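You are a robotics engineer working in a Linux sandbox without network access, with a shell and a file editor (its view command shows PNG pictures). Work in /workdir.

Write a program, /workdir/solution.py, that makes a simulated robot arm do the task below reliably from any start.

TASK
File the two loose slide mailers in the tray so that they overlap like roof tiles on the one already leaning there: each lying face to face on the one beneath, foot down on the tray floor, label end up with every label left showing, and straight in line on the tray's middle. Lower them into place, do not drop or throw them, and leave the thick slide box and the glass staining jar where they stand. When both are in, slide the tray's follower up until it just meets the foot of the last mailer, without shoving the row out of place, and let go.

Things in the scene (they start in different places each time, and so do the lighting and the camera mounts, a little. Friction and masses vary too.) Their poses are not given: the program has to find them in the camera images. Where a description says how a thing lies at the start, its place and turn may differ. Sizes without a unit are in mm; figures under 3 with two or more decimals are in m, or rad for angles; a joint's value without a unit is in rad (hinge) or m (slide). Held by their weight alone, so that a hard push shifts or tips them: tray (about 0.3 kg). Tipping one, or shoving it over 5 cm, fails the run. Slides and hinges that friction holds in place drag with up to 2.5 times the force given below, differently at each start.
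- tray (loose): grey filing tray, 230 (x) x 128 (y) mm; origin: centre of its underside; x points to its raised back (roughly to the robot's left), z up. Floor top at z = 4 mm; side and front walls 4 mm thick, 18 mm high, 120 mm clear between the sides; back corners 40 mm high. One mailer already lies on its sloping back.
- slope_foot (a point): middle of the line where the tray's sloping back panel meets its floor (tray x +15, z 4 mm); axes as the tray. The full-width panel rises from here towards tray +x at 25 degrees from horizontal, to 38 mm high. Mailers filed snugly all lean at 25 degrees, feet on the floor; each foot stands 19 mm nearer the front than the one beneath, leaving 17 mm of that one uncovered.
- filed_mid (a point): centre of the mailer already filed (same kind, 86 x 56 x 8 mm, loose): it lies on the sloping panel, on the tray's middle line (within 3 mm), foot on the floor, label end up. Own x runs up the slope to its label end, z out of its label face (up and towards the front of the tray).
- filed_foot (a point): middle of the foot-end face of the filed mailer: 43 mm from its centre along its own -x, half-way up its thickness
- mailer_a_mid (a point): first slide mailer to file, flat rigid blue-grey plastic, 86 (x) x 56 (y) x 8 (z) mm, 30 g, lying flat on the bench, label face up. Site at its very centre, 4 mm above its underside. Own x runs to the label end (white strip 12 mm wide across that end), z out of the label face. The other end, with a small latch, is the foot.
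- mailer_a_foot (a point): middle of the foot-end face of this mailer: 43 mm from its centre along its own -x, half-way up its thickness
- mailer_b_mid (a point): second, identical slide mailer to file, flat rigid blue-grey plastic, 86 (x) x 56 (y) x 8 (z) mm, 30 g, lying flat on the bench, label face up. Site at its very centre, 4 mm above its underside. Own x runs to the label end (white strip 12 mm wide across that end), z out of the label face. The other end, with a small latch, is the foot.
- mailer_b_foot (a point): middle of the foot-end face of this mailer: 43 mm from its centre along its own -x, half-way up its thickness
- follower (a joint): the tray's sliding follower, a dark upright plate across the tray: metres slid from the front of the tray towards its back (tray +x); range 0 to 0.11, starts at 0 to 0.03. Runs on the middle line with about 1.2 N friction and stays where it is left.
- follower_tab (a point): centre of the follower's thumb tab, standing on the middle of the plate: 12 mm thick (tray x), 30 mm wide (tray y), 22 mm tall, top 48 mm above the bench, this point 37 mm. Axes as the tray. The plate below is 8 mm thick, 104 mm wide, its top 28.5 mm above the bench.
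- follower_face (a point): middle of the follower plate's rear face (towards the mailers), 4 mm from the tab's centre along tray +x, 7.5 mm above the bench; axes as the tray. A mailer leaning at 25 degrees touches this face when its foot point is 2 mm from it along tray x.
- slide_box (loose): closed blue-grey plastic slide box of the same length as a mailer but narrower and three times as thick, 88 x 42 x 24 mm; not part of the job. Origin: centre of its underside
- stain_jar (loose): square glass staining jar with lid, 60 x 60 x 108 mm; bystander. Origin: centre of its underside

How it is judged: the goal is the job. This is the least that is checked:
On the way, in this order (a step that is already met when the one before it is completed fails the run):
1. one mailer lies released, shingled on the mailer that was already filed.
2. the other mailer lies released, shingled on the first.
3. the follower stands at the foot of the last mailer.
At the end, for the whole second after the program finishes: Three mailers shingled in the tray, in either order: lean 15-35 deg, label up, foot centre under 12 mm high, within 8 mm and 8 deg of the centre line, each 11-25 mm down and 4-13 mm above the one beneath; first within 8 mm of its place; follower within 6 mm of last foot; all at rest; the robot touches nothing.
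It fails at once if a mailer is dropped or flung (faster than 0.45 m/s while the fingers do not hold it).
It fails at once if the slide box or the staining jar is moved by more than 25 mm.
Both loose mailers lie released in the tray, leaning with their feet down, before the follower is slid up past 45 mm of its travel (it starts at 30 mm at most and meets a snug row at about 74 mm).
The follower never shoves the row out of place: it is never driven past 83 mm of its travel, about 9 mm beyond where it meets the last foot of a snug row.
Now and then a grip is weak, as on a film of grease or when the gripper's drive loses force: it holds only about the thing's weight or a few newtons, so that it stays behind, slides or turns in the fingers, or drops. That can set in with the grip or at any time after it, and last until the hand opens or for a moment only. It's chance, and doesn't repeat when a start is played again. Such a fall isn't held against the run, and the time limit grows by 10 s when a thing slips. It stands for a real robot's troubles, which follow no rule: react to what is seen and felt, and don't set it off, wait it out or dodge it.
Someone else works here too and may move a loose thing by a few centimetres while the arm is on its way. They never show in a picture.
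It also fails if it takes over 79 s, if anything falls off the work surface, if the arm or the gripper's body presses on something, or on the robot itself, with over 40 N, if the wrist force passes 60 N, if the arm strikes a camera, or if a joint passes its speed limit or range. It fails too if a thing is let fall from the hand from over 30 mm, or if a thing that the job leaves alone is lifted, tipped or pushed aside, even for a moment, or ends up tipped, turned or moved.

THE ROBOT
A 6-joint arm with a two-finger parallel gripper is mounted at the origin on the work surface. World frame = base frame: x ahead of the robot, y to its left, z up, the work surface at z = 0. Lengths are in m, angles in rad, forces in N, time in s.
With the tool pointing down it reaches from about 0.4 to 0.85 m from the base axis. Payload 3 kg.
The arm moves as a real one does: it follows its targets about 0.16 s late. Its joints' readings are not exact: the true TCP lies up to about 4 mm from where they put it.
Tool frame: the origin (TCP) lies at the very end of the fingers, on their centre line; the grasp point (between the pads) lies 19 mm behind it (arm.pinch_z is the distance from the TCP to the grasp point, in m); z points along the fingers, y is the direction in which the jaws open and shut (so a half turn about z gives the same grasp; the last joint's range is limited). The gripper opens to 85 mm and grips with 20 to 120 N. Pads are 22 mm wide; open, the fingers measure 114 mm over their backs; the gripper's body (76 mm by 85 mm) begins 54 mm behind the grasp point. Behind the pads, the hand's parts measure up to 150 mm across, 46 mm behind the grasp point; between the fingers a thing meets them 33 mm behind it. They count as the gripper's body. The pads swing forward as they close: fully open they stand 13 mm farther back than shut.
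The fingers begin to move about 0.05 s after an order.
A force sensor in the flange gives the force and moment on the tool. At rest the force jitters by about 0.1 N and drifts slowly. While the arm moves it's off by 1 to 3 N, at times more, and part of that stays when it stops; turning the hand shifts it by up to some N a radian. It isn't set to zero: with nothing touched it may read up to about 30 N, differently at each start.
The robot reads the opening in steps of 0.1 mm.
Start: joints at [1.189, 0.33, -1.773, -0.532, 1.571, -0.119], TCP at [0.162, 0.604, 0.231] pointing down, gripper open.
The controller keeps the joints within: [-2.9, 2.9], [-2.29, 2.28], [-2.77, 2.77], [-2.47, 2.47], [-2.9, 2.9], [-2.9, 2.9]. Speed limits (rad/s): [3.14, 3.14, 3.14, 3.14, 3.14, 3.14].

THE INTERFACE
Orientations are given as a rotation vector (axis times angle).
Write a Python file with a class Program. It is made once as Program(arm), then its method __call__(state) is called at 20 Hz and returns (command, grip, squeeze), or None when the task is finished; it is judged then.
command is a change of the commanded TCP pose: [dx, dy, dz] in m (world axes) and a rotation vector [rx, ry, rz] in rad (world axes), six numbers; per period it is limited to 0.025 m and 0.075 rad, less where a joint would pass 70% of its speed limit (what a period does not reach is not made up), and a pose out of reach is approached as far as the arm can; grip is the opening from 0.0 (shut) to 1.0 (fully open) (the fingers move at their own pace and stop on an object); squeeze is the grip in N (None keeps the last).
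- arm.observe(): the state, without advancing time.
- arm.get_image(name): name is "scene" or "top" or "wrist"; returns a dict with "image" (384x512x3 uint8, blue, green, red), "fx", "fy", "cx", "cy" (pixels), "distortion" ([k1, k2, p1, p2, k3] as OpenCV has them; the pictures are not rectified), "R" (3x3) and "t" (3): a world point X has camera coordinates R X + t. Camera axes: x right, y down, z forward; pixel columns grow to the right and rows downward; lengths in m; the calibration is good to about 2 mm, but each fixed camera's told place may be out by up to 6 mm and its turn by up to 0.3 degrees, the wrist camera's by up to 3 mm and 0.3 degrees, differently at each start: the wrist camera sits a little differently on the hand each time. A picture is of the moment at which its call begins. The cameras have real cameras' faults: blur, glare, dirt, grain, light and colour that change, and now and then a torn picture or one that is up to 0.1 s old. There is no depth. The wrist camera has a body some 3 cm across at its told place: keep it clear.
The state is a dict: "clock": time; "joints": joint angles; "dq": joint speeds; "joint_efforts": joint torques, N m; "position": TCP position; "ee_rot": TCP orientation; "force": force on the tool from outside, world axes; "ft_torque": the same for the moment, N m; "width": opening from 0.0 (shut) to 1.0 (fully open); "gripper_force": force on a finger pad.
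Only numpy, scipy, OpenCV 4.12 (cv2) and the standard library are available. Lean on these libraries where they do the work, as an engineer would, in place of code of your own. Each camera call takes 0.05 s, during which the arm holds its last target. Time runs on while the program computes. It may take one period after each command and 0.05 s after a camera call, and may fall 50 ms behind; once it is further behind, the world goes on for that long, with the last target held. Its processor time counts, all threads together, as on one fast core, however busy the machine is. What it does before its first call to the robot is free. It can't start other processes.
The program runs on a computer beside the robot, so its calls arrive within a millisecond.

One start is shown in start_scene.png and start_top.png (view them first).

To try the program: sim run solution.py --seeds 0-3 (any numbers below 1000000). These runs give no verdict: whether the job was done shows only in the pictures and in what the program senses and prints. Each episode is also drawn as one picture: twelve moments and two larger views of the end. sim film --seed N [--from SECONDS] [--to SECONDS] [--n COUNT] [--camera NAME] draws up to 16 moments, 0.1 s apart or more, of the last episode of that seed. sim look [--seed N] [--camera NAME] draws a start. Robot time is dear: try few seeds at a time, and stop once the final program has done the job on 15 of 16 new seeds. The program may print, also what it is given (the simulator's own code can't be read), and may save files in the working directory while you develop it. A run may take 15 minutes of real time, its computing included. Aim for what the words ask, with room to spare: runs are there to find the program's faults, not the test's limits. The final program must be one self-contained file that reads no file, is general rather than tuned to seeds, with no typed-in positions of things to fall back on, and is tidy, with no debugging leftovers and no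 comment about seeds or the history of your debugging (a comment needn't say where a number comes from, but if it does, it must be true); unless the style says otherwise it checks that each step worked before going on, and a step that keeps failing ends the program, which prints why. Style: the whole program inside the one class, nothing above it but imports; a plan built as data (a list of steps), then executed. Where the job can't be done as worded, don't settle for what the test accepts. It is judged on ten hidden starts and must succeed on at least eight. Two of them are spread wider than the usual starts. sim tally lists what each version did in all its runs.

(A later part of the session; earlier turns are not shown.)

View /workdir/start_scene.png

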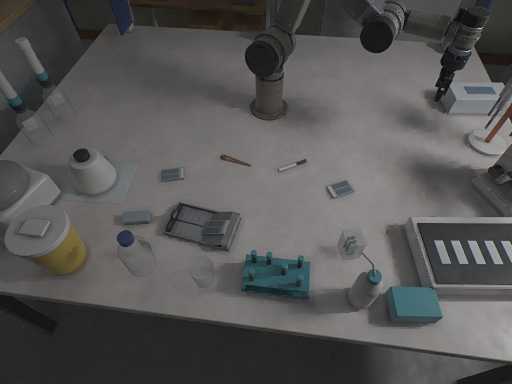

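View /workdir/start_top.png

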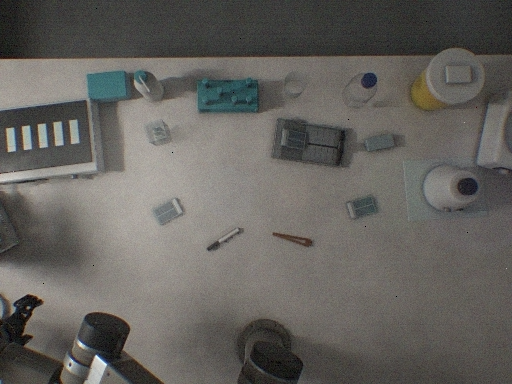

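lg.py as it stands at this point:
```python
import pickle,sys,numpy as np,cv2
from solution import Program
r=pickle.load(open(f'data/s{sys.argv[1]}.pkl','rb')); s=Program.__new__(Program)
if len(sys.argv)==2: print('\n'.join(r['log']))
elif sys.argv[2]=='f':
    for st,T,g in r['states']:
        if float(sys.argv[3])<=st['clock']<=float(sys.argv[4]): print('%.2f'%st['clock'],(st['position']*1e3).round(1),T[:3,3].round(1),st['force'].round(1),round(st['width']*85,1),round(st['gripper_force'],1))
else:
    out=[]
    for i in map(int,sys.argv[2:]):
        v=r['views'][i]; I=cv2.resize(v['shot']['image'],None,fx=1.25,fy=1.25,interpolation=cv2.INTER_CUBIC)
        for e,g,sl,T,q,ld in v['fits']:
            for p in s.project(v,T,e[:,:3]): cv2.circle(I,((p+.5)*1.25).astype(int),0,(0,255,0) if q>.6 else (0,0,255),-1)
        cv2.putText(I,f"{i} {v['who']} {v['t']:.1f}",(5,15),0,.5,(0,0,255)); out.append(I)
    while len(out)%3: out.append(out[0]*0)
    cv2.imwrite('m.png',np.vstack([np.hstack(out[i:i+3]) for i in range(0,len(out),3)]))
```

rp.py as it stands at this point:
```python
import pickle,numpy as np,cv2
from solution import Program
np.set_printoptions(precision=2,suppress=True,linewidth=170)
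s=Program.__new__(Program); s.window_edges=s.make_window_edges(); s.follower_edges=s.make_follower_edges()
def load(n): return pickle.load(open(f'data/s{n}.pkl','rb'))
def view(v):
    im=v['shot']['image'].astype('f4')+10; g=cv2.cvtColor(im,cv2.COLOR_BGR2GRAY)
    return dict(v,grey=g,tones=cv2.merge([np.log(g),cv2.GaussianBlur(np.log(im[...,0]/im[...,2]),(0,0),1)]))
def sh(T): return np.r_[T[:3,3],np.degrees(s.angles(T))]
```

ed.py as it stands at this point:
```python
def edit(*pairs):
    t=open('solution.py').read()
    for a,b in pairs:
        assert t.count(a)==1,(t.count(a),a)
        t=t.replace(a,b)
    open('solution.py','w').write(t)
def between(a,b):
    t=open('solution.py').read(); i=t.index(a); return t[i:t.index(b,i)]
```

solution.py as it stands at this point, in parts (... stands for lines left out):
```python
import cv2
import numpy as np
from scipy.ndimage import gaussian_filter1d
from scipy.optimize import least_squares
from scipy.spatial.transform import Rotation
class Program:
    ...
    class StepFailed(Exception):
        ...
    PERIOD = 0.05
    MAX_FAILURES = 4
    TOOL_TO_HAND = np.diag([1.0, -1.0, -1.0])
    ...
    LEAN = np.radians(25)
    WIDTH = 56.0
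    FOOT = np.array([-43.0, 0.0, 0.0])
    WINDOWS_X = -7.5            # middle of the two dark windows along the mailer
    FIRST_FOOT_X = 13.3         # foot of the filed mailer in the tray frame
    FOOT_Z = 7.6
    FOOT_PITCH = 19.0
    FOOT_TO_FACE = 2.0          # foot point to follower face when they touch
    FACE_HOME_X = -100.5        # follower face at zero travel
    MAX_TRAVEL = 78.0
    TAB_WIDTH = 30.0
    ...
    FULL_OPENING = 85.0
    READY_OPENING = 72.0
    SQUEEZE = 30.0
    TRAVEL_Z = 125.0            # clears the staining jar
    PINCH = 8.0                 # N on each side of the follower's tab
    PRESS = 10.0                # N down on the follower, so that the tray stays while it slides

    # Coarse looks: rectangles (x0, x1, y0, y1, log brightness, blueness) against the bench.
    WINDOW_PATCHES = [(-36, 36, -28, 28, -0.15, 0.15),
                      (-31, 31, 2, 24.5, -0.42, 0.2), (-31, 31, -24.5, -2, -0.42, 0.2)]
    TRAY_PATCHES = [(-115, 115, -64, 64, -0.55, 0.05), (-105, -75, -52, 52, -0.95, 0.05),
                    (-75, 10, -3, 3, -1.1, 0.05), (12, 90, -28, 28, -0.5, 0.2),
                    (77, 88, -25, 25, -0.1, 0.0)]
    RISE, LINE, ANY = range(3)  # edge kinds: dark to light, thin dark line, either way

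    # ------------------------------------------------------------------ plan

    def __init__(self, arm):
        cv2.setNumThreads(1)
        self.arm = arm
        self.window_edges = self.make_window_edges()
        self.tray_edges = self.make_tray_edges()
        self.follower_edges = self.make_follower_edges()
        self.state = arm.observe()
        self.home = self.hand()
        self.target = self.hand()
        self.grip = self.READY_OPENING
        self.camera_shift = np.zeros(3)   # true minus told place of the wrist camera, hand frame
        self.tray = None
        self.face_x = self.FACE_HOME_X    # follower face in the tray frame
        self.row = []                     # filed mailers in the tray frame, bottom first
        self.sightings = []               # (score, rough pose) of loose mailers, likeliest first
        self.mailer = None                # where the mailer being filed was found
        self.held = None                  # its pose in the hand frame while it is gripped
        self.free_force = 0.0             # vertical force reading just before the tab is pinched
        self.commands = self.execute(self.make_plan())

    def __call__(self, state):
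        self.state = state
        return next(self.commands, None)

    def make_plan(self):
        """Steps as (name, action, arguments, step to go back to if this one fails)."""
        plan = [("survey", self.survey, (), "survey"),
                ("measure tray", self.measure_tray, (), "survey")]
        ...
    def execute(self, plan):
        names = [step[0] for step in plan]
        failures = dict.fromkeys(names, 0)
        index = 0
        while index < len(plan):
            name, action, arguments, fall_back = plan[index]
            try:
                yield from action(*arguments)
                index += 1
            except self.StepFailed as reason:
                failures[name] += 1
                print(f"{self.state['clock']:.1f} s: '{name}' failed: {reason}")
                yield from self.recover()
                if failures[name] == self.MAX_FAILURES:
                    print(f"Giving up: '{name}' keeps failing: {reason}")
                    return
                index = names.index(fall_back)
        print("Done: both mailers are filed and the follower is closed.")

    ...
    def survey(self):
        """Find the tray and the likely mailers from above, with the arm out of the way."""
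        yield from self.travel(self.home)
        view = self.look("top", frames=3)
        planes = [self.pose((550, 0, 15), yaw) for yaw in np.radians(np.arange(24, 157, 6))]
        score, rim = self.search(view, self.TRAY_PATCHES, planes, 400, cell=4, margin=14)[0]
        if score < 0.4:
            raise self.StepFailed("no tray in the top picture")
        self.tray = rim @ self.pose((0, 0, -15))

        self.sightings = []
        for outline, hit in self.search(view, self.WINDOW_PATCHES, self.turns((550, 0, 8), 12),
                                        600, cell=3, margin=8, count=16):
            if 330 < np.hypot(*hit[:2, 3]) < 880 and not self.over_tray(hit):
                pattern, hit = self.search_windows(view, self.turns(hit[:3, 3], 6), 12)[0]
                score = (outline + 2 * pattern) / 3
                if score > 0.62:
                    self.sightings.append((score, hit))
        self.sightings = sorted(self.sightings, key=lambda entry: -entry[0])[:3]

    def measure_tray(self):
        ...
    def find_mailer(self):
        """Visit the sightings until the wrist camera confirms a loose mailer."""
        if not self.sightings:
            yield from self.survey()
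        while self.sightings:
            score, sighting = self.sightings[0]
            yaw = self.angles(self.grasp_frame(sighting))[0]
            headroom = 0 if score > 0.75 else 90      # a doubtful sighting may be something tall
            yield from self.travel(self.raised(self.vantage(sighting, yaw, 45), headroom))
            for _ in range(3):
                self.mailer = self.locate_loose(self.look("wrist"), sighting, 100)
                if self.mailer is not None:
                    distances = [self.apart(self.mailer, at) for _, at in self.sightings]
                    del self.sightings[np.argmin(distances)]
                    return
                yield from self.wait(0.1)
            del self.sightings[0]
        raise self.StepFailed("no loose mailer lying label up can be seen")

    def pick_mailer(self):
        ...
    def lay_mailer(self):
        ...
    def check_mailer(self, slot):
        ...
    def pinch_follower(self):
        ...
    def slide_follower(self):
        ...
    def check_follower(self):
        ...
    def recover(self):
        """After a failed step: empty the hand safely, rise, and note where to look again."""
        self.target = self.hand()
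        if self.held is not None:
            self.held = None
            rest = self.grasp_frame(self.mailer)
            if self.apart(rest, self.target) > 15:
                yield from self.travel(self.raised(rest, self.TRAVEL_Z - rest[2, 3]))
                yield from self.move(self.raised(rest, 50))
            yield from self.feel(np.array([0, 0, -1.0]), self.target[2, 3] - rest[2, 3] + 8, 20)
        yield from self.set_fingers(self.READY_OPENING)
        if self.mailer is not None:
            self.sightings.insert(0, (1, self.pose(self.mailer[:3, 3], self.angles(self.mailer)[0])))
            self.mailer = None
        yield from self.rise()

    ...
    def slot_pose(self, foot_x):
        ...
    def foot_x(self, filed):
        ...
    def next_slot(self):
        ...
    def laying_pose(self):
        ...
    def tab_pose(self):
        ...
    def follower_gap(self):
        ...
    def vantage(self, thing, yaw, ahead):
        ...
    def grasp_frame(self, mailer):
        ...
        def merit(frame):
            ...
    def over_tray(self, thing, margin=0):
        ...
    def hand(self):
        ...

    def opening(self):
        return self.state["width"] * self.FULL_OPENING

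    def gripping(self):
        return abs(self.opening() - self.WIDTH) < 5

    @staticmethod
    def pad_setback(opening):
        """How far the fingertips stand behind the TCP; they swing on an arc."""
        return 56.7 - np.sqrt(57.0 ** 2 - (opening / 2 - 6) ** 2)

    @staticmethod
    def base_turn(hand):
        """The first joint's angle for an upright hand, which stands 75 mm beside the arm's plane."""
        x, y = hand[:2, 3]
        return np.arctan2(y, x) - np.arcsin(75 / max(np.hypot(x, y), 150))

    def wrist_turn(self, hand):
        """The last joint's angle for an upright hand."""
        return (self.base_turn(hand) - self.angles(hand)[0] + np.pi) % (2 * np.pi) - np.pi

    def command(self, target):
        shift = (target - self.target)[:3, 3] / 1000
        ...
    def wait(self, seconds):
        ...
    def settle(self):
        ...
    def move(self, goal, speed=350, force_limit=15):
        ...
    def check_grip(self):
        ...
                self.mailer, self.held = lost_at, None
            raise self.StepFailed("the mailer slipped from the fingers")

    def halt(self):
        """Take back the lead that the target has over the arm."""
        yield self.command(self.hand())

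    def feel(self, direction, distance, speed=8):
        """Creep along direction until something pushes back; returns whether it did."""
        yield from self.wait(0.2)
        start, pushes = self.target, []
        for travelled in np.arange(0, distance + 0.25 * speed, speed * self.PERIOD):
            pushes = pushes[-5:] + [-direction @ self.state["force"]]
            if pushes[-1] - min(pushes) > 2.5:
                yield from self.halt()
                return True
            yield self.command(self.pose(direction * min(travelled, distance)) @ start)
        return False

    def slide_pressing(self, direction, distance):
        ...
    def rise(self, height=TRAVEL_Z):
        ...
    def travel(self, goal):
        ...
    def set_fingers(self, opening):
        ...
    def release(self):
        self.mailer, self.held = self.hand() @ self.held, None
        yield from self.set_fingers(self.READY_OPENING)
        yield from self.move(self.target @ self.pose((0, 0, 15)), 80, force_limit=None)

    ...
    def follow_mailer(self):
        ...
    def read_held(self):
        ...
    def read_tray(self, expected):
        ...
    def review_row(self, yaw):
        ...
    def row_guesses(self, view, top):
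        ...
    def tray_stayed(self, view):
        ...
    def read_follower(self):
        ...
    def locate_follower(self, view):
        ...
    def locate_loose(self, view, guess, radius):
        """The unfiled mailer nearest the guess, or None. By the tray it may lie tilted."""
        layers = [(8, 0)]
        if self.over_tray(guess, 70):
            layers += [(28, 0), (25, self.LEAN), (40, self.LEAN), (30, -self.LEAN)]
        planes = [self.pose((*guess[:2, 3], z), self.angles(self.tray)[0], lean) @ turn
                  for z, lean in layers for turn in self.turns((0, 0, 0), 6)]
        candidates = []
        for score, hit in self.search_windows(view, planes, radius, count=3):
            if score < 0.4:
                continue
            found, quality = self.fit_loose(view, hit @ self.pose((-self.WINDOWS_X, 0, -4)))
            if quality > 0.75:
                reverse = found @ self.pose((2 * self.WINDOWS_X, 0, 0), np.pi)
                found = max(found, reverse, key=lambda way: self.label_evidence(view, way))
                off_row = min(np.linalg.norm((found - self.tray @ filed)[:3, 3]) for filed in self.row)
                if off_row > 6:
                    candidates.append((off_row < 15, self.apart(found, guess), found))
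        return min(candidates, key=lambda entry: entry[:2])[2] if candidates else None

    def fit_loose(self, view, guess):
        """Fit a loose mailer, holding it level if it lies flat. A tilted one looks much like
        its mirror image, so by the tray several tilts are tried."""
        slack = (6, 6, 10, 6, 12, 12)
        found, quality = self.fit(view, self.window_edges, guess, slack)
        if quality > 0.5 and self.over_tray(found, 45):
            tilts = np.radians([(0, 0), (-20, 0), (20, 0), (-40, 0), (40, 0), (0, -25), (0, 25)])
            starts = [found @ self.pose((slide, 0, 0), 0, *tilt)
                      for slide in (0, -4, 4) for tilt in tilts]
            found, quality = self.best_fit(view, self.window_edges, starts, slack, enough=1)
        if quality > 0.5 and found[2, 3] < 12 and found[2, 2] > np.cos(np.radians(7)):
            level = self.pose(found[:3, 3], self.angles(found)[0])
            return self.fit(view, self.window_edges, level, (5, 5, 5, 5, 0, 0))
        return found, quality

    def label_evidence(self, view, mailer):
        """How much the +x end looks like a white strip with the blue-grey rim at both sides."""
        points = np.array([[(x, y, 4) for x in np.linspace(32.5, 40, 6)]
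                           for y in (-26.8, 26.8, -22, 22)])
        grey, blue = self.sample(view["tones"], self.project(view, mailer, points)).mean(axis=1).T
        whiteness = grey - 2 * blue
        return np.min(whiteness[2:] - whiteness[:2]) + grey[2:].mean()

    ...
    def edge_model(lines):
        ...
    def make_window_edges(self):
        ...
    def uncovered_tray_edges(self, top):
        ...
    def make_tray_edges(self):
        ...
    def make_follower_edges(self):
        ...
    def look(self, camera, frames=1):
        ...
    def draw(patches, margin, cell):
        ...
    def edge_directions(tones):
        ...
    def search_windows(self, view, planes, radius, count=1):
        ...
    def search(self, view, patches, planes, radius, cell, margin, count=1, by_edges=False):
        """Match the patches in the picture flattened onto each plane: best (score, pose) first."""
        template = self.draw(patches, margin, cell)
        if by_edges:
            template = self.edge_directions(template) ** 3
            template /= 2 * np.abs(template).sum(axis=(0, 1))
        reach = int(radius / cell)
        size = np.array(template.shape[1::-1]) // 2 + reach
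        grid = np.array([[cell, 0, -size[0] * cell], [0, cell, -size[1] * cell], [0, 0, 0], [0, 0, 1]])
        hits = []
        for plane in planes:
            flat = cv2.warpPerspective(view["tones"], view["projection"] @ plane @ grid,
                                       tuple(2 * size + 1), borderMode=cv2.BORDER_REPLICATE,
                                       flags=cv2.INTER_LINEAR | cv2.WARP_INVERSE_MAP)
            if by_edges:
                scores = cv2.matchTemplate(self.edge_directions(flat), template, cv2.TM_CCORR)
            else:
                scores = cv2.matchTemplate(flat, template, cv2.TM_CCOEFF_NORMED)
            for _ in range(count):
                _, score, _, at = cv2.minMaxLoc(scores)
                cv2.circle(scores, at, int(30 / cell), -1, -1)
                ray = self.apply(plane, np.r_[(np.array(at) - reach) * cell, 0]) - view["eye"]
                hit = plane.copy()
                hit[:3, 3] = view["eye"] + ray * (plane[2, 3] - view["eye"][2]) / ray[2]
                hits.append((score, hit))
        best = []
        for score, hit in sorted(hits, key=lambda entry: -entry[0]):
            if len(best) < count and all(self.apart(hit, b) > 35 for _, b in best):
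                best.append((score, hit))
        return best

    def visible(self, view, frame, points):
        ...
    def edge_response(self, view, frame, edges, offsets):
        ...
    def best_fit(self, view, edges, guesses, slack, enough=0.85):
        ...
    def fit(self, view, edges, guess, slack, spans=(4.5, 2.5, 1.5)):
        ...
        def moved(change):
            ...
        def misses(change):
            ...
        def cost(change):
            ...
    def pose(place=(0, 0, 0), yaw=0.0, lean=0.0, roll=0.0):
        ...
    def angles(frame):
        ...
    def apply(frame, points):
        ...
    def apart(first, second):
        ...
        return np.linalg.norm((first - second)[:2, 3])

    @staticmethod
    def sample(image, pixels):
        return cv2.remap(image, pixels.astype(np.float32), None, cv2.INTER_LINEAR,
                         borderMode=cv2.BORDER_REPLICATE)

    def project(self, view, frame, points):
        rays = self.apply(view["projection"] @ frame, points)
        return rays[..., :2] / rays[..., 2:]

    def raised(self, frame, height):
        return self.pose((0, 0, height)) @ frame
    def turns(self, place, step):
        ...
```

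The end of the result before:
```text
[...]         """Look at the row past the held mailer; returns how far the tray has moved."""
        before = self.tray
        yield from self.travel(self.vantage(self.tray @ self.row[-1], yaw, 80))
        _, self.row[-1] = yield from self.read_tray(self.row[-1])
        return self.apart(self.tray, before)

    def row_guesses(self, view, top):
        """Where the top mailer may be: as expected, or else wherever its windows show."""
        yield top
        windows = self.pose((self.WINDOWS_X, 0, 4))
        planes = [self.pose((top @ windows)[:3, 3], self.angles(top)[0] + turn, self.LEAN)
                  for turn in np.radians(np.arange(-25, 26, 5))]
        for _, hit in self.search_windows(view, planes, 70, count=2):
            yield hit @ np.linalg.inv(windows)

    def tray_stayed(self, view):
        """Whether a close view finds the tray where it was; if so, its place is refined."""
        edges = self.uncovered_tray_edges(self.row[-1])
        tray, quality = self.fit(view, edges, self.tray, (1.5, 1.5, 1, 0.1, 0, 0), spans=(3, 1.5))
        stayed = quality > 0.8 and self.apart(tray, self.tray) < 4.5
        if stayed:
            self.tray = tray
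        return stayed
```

```bash
cd /workdir; python3 lg.py 8 | awk '$1>15 && $1<50' | grep -v best_fit | cut -c1-110|head -70; python3 - <<'E'
from rp import *
from scipy.signal import find_peaks
o=[]
for n in (8,):
    S=load(n)['states']; F=np.array([a['force'] for a,_,_ in S]); t=np.array([a['clock'] for a,_,_ in S]); d=np.linalg.norm(F[10:]-F[:-10],axis=1)
    print(n,[(round(float(t[i+10]),1),int(d[i])) for i in find_peaks(d,height=10,distance=30)[0]])
    V=[(i,v) for i,v in enumerate(load(n)['views']) if 14.5<v['t']<55 or i==0]; V=[a for k,a in enumerate(V) if k==0 or a[1]['t']-V[k-1][1]['t']>1][:12]
    for i,v in V:
        I=v['shot']['image'].copy(); cv2.putText(I,f"s{n} v{i} {v['who']} {v['t']:.1f}",(5,15),0,.5,(0,0,255)); o.append(I[:330])
        if v['who']=='survey':
            v=view(v); T=s.search(v,s.TRAY_PATCHES,[s.pose((550,0,15),y) for y in np.radians(np.arange(24,157,6))],400,4,14)[0]; print('tray',T[0],sh(T[1]))
            for a,h in s.search(v,s.WINDOW_PATCHES,s.turns((550,0,8),12),600,3,8,40):
                if 330<np.hypot(*h[:2,3])<880: print('  ',round(a,2),round(s.search_windows(v,s.turns(h[:3,3],6),12)[0][0],2),h[:2,3])
cv2.imwrite('m.png',np.vstack([np.hstack(o[i:i+4]) for i in range(0,len(o),4)]))
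E
```

View /workdir/m.png

```text
17.60 STEP find mailer 1
18.30   v7 fit_loose [545.9, 167.0, 21.6, 101.8, 11.8, -0.8] q0.97
18.30   label 5.59
18.30   label 4.44
18.30   v7 fit_loose [602.0, 20.5, 0.1, 169.6, -4.4, -5.1] q0.45
18.30   v7 fit_loose [540.3, 20.9, 15.8, 168.4, -6.9, -9.2] q0.44
19.12   v8 fit_loose [545.9, 167.0, 21.6, 101.8, 11.5, -0.8] q0.96
19.12   label 5.57
19.12   label 4.41
19.12   v8 fit_loose [601.8, 20.4, -0.5, 169.0, -2.4, -10.0] q0.46
19.12   v8 fit_loose [541.1, 22.7, 15.2, 170.0, 2.3, -5.5] q0.39
19.95   v9 fit_loose [545.9, 167.1, 21.5, 101.8, 12.1, -0.8] q0.97
19.95   label 5.62
19.95   label 4.46
19.95   v9 fit_loose [601.4, 31.7, 11.4, -167.9, 0.1, -22.7] q0.46
19.95   v9 fit_loose [540.3, 22.9, 16.2, 165.6, 2.1, -2.6] q0.39
23.58   v10 fit_loose [394.1, 266.7, 24.9, -152.9, -5.6, -21.0] q0.78
23.58   label 4.84
23.58   label 4.89
23.58   v10 fit_loose [367.9, 257.9, 17.6, 118.3, -7.1, -15.0] q0.41
23.58   v10 fit_loose [494.9, 211.7, 6.0, -167.8, -2.1, -6.2] q0.41
23.58 STEP pick mailer 1
25.40   v11 fit_loose [417.1, 269.0, 45.0, 27.2, -1.5, 44.5] q0.40
25.40   v11 fit_loose [396.5, 266.1, 3.3, -152.9, 0.3, 0.9] q1.00
25.40   v11 fit_loose [396.4, 266.2, 3.1, -153.0, -0.0, 0.0] q1.00
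25.40   label 5.51
25.40   label 5.12
25.40   v11 fit_loose [367.3, 253.9, 4.9, 116.9, -0.6, 13.9] q0.42
26.62   v12 fit_loose [396.0, 266.5, 3.0, -153.0, 0.2, 0.4] q1.00
26.62   v12 fit_loose [396.0, 266.6, 3.1, -153.0, -0.0, 0.0] q1.00
28.27   feel True went 5.9 [396.2, 268.3, -9.6, 27.2, 0.1, -0.1]
28.92   v13 fit_loose [396.1, 266.7, 3.0, -153.0, 0.4, 0.6] q1.00
28.92   v13 fit_loose [396.2, 266.7, 3.2, -153.1, -0.0, 0.0] q0.99
29.97   held [-1.8, -0.4, 7.4, 179.9, 0.4, -0.1] open 54.8 31.716647744178772
29.97 STEP lay mailer 1
33.97   held [-1.2, -0.3, 7.4, 179.9, -0.8, 0.4] open 54.8 31.72770380973816
33.97   v16 tray_stayed [556.6, 114.6, -1.4, 101.9, -0.0, 0.0] q0.65
35.37   feel True went 3.6 [550.0, 151.6, 18.3, -77.8, -25.8, 0.5]
35.97 STEP check mailer 1
37.67 STEP find mailer 2
41.67   v18 fit_loose [564.0, -744.9, 3.6, -118.4, 14.0, 3.3] q0.37
41.87   v19 fit_loose [565.6, -746.2, -3.2, -114.7, -2.2, 3.3] q0.36
41.87   v19 fit_loose [505.6, -602.0, 2.1, -175.0, 14.4, -1.9] q0.26
42.08   v20 fit_loose [565.9, -745.7, -3.1, -114.6, -3.5, 3.0] q0.35
42.08   v20 fit_loose [505.8, -601.3, 2.5, -173.1, -1.6, 2.7] q0.30
42.56 STEP find mailer 2
8 [(12.8, 15), (28.8, 43), (35.9, 15)]
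tray 0.779996931552887 [557.43  99.72  15.   102.    -0.     0.  ]
   0.89 0.89 [ 590.03 -388.82]
   0.74 0.64 [ 499.45 -680.44]
   0.72 0.76 [392.05 251.5 ]
   0.69 0.46 [ 460.6  -326.13]
   0.66 0.45 [ 468.6  -373.55]
   0.63 0.35 [ 91.49 670.99]
   0.62 0.36 [413.81 670.01]
   0.54 0.52 [578.76 163.91]
   0.54 0.43 [627.66 586.97]
   0.51 0.55 [598.4 501.5]
   0.51 0.48 [826.41 168.67]
   0.5 0.55 [798.23  80.65]
   0.5 0.4 [852.44  98.27]
   0.5 0.54 [631.97 300.59]
   0.48 0.1 [229. 447.]
   0.48 0.41 [ 77.12 538.52]
   0.48 0.38 [808.79 222.88]
   0.48 0.6 [545.45 149.93]
   0.48 0.59 [749.8  200.56]
   0.46 0.52 [510.14 149.65]
   0.46 0.14 [-100.96 -407.56]
   0.46 0.51 [611.4   18.52]
   0.45 0.12 [  58.93 -420.08]
   0.45 0.48 [559.71   7.05]
tray 0.6063211560249329 [556.6  103.64  15.   102.    -0.     0.  ]
   0.73 0.66 [ 499.45 -680.44]
   0.69 0.47 [ 460.6  -326.13]
   0.67 0.45 [ 468.6  -373.55]
   0.63 0.35 [ 91.49 670.99]
   0.63 0.33 [415.02 670.56]
   0.55 0.43 [627.66 586.97]
   0.52 0.55 [598.4 501.5]
   0.51 0.17 [-119.19 -406.76]
   0.51 0.16 [ -81.81 -331.89]
   0.51 0.48 [826.41 168.67]
   0.5 0.56 [798.23  80.65]
   0.5 0.48 [603.86  24.5 ]
   0.5 0.38 [852.44  98.27]
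   0.49 0.54 [631.97 300.59]
   0.49 0.08 [244.07 441.5 ]
   0.49 0.52 [578.75 153.33]
   0.48 0.53 [515.88 146.1 ]
   0.48 0.4 [ 77.12 538.52]
   0.48 0.54 [538.38  -4.24]
   0.48 0.38 [808.79 222.88]
   0.48 0.59 [749.8  200.56]
   0.47 0.13 [-120.99 -458.51]
   0.46 0.09 [ 734.28 -415.39]
   0.46 0.09 [ 395.77 -197.2 ]
```

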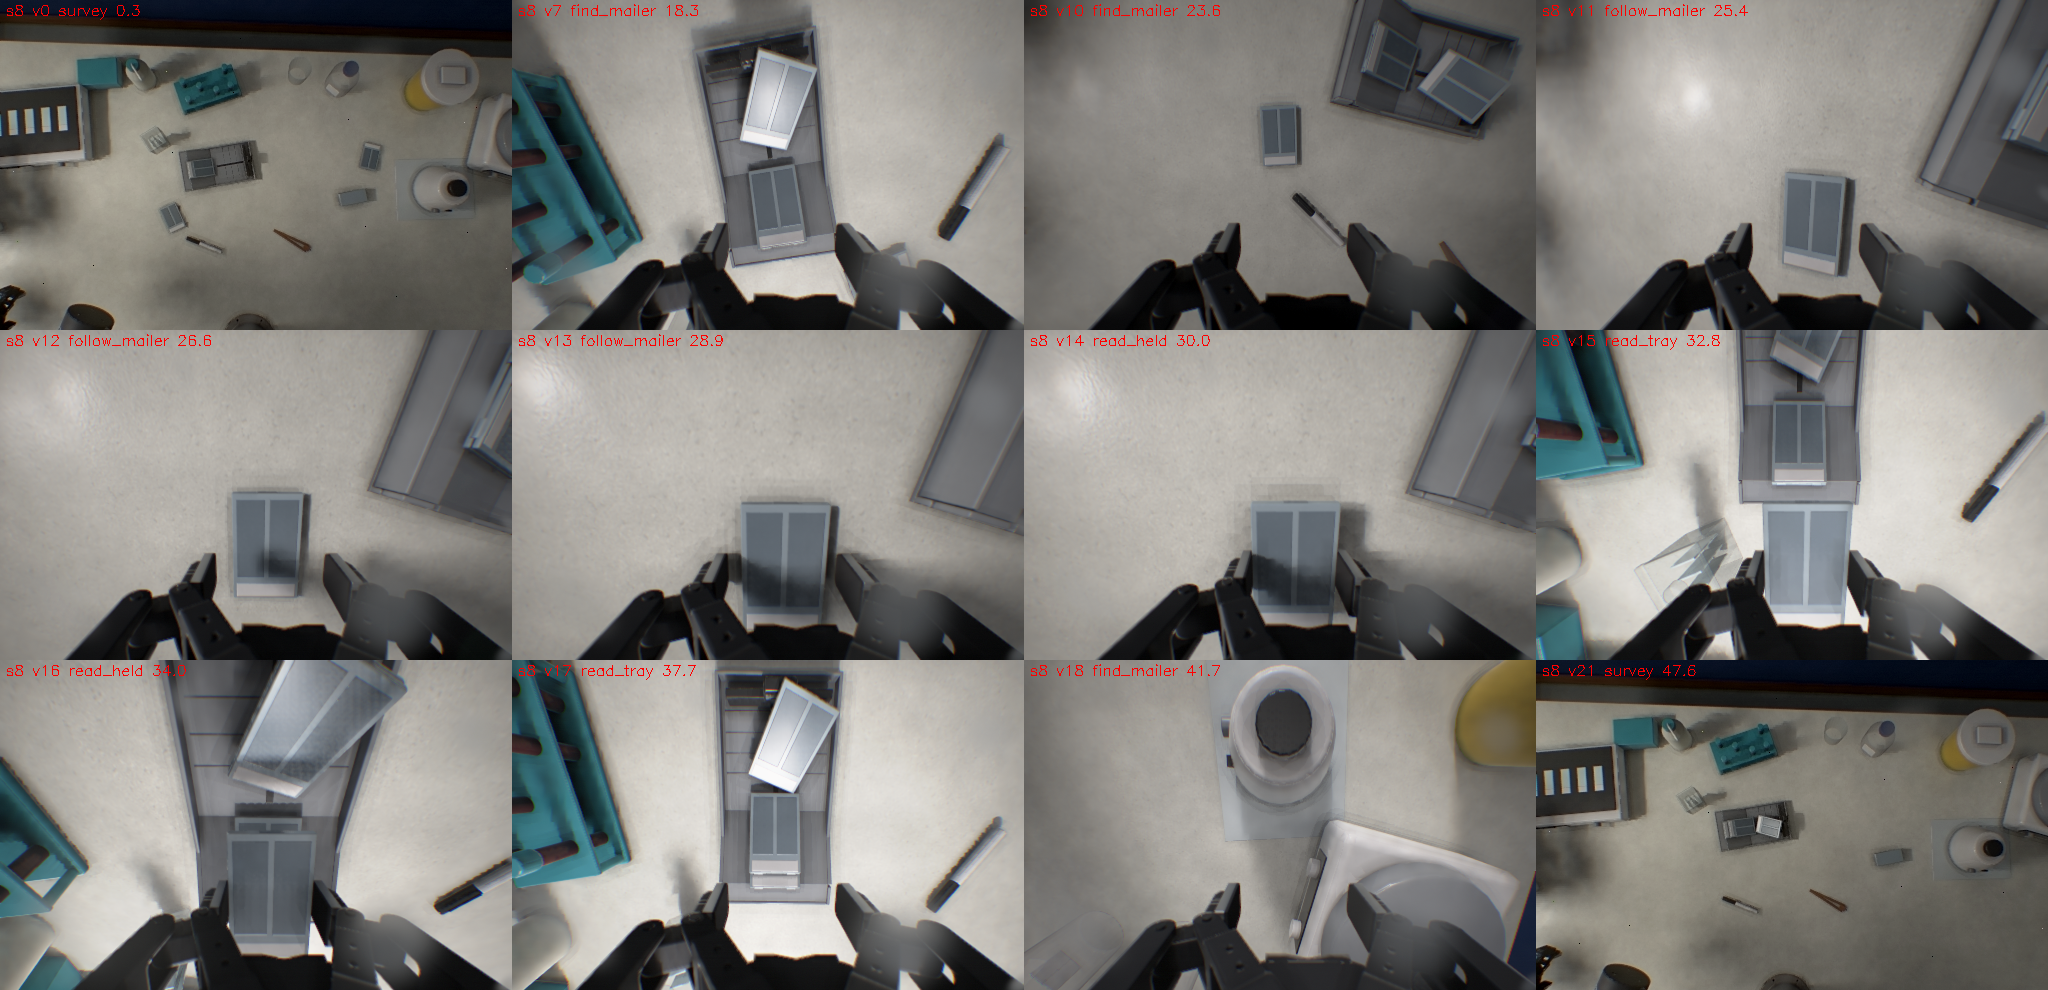

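```bash
cd /workdir; python3 - <<'E'
from ed import *
edit((between('        layers = [(8, 0)]','            if quality > 0.75:'),'''        layers = [(8, 0, 0)]              # height, and lean and roll along the tray's axes
        if self.over_tray(guess, 70):
            layers += [(22, 0, 0), (36, 0, 0), (50, 0, 0), (28, 23, 0), (42, 23, 0),
                       (22, -20, 0), (36, -28, 0), (20, 0, -18), (20, 0, 18)]
        planes = [self.pose((*guess[:2, 3], z), self.angles(self.tray)[0], *np.radians(tilt)) @ turn
                  for z, *tilt in layers for turn in self.turns((0, 0, 0), 6)]
        candidates = []
        for score, hit in self.search_windows(view, planes, radius, count=4):
            if score < 0.45:
                break
            found, quality = self.fit_loose(view, hit @ self.pose((-self.WINDOWS_X, 0, -4)))
'''),
(between('        if quality > 0.5 and self.over_tray(found, 45):','            found, quality = self.best_fit(view, self.window_edges, starts'),'''        if quality > 0.5 and (quality < 0.9 or self.over_tray(found, 45) or not self.lies_flat(found)):
            tilts = np.radians([(0, 0), (-20, 0), (20, 0), (-40, 0), (40, 0), (0, -25), (0, 25)])
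            starts = [found @ self.pose((slide, 0, 0), 0, *tilt)
                      for slide in (0, -4, 4) for tilt in tilts]
            starts.append(self.pose(self.at_height(view, found[:3, 3], 4), self.angles(found)[0]))
            if self.apart(found, self.tray @ self.row[-1]) < 20:
                starts.append(self.tray @ self.row[-1])
'''),
("if quality > 0.5 and found[2, 3] < 12 and found[2, 2] > np.cos(np.radians(7)):","if quality > 0.5 and self.lies_flat(found):"),
("so by the tray several tilts are tried","so when in doubt several tilts are tried"),
('''    def label_evidence(''','''    @staticmethod
    def lies_flat(mailer):
        return mailer[2, 3] < 12 and mailer[2, 2] > np.cos(np.radians(7))

    def label_evidence('''),
('''                ray = self.apply(plane, np.r_[(np.array(at) - reach) * cell, 0]) - view["eye"]
''','''                point = self.apply(plane, np.r_[(np.array(at) - reach) * cell, 0])
'''),
('''view["eye"] + ray * (plane[2, 3] - view["eye"][2]) / ray[2]''','''self.at_height(view, point, plane[2, 3])'''),
('''    def project(''','''    @staticmethod
    def at_height(view, point, z):
        """The point at height z on the camera's ray through the given point."""
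        ray = point - view["eye"]
        return view["eye"] + ray * (z - view["eye"][2]) / ray[2]

    def project('''),
('''self.pose((0, 0, -15))

        self.sightings = []
''','''self.pose((0, 0, -15))
        self.sight_mailers(view)

    def sight_mailers(self, view):
        """List the places in the top picture that look most like a loose mailer."""
        self.sightings = []
        if self.row:                      # a mailer that went missing may have fallen into the tray
            self.sightings.append((self.SURE_SIGHTING, self.tray @ self.pose((-30, 0, 0))))
'''),
('''            yield from self.survey()
''','''            yield from self.travel(self.home)
            self.sight_mailers(self.look("top", frames=3))
'''),
("headroom = 0 if score > 0.75 else 90      # a doubtful sighting may be something tall","headroom = 0 if score >= self.SURE_SIGHTING else 90"),
("    RISE, LINE, ANY =","    SURE_SIGHTING = 0.73        # lower scores may be something tall, and are viewed from higher up\n    RISE, LINE, ANY ="),
('''        yield from self.travel(self.home)
        view = self.look("top", frames=3)
''','''        self.row = []
        yield from self.travel(self.home)
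        view = self.look("top", frames=3)
'''),
("distance, speed=8):","distance, speed=5.5):"),
(between('                yield from self.move(self.raised(rest, 50))','        yield from self.set_fingers(self.READY_OPENING)\n        if self.mailer'),'''                yield from self.move(self.raised(rest, 40))
            yield from self.feel(np.array([0, 0, -1.0]), self.target[2, 3] - rest[2, 3] + 10, 10)
'''),
('''                yield from self.recover()
                if failures[name] == self.MAX_FAILURES:
                    print(f"Giving up: '{name}' keeps failing: {reason}")
                    return
''','''                yield from self.recover()
                if failures[name] == self.MAX_FAILURES:
                    raise self.StepFailed(f"'{name}' keeps failing: {reason}")
'''),
('''        return next(self.commands, None)
''','''        try:
            return next(self.commands, None)
        except self.StepFailed as reason:
            print(f"Giving up: {reason}")
            return None
'''),
)
E
cat > t6.py <<'E'
from rp import *
import time
for n,I in ((8,(7,8,9,10,17)),(9,(7,)),(10,(7,10)),(11,(7,))):
    r=load(n)
    for i in I:
        v=view(r['views'][i]); s.tray=v['tray']; s.row=v['row']; t=time.process_time()
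        sw=Program.search_windows
        def f(*a,**k):
            h=sw(s,*a,**k); print('   ',[(round(a,2),sh(b).round().tolist()) for a,b in h]); return h
        s.search_windows=f
        m=s.locate_loose(v,v['hand']@s.pose((45,0,0)),100); print(n,i,None if m is None else sh(m),round(time.process_time()-t,2))
E
python3 t6.py
```

```text
    [(0.69, [548.0, 161.0, 22.0, 102.0, -0.0, 0.0]), (0.56, [609.0, 22.0, 8.0, 168.0, -0.0, 0.0]), (0.54, [549.0, 21.0, 22.0, 168.0, -0.0, 0.0]), (0.5, [525.0, 118.0, 22.0, -163.0, 2.0, 20.0])]
8 7 None 1.3
    [(0.69, [548.0, 161.0, 22.0, 102.0, -0.0, 0.0]), (0.57, [609.0, 20.0, 8.0, 168.0, -0.0, 0.0]), (0.55, [549.0, 21.0, 22.0, 168.0, -0.0, 0.0]), (0.51, [525.0, 118.0, 22.0, -163.0, 2.0, 20.0])]
8 8 None 1.29
    [(0.69, [548.0, 161.0, 22.0, 102.0, -0.0, 0.0]), (0.58, [609.0, 34.0, 28.0, -168.0, -0.0, -23.0]), (0.54, [549.0, 21.0, 22.0, 168.0, -0.0, 0.0]), (0.51, [524.0, 119.0, 22.0, -163.0, 2.0, 20.0])]
8 9 None 1.6
    [(0.81, [403.0, 271.0, 42.0, -152.0, -7.0, -22.0]), (0.49, [372.0, 251.0, 42.0, 121.0, 22.0, -7.0]), (0.44, [497.0, 158.0, 20.0, -84.0, -2.0, 18.0]), (0.4, [500.0, 213.0, 8.0, -168.0, -0.0, 0.0])]
8 10 [ 395.66  265.99    2.86 -153.06   -0.      0.  ] 1.29
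    [(0.68, [550.0, 146.0, 8.0, 102.0, -0.0, 0.0]), (0.53, [527.0, 55.0, 42.0, -110.0, -20.0, -12.0]), (0.52, [582.0, 160.0, 8.0, -168.0, -0.0, 0.0]), (0.51, [607.0, 19.0, 20.0, 167.0, -16.0, -8.0])]
8 17 [550.12 149.69  25.45 101.67  26.43   1.72] 1.63
    [(0.73, [571.0, -35.0, 20.0, 136.0, -10.0, -15.0]), (0.59, [618.0, 93.0, 20.0, 102.0, -0.0, -18.0]), (0.57, [667.0, -16.0, 50.0, -168.0, -0.0, 0.0]), (0.52, [652.0, -49.0, 42.0, 102.0, 23.0, 0.0])]
9 7 [567.96 -28.95  21.   137.76 -18.07 -12.29] 1.9
    [(0.75, [672.0, 57.0, 28.0, 76.0, 23.0, 0.0]), (0.58, [631.0, 7.0, 22.0, 166.0, -0.0, 20.0]), (0.54, [690.0, -2.0, 50.0, 166.0, -0.0, 0.0]), (0.51, [692.0, 124.0, 36.0, 76.0, -28.0, 0.0])]
10 7 [674.17  65.42  22.1   78.32  21.43  -0.4 ] 2.01
    [(0.74, [669.0, 60.0, 8.0, 76.0, -0.0, 0.0]), (0.59, [628.0, -20.0, 36.0, 166.0, -0.0, 0.0]), (0.52, [697.0, 22.0, 50.0, 166.0, -0.0, 0.0]), (0.52, [682.0, 143.0, 8.0, 76.0, -0.0, 0.0])]
10 10 [670.47  65.43  22.31  77.54  21.92   0.13] 1.92
    [(0.69, [493.0, -28.0, 28.0, 84.0, 22.0, -5.0]), (0.55, [428.0, -95.0, 22.0, 167.0, 2.0, 20.0]), (0.54, [482.0, -114.0, 36.0, 155.0, -0.0, 0.0]), (0.5, [458.0, -24.0, 36.0, 167.0, 3.0, 28.0])]
11 7 [494.67 -21.28  23.95  82.43  25.03   0.39] 1.21
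```

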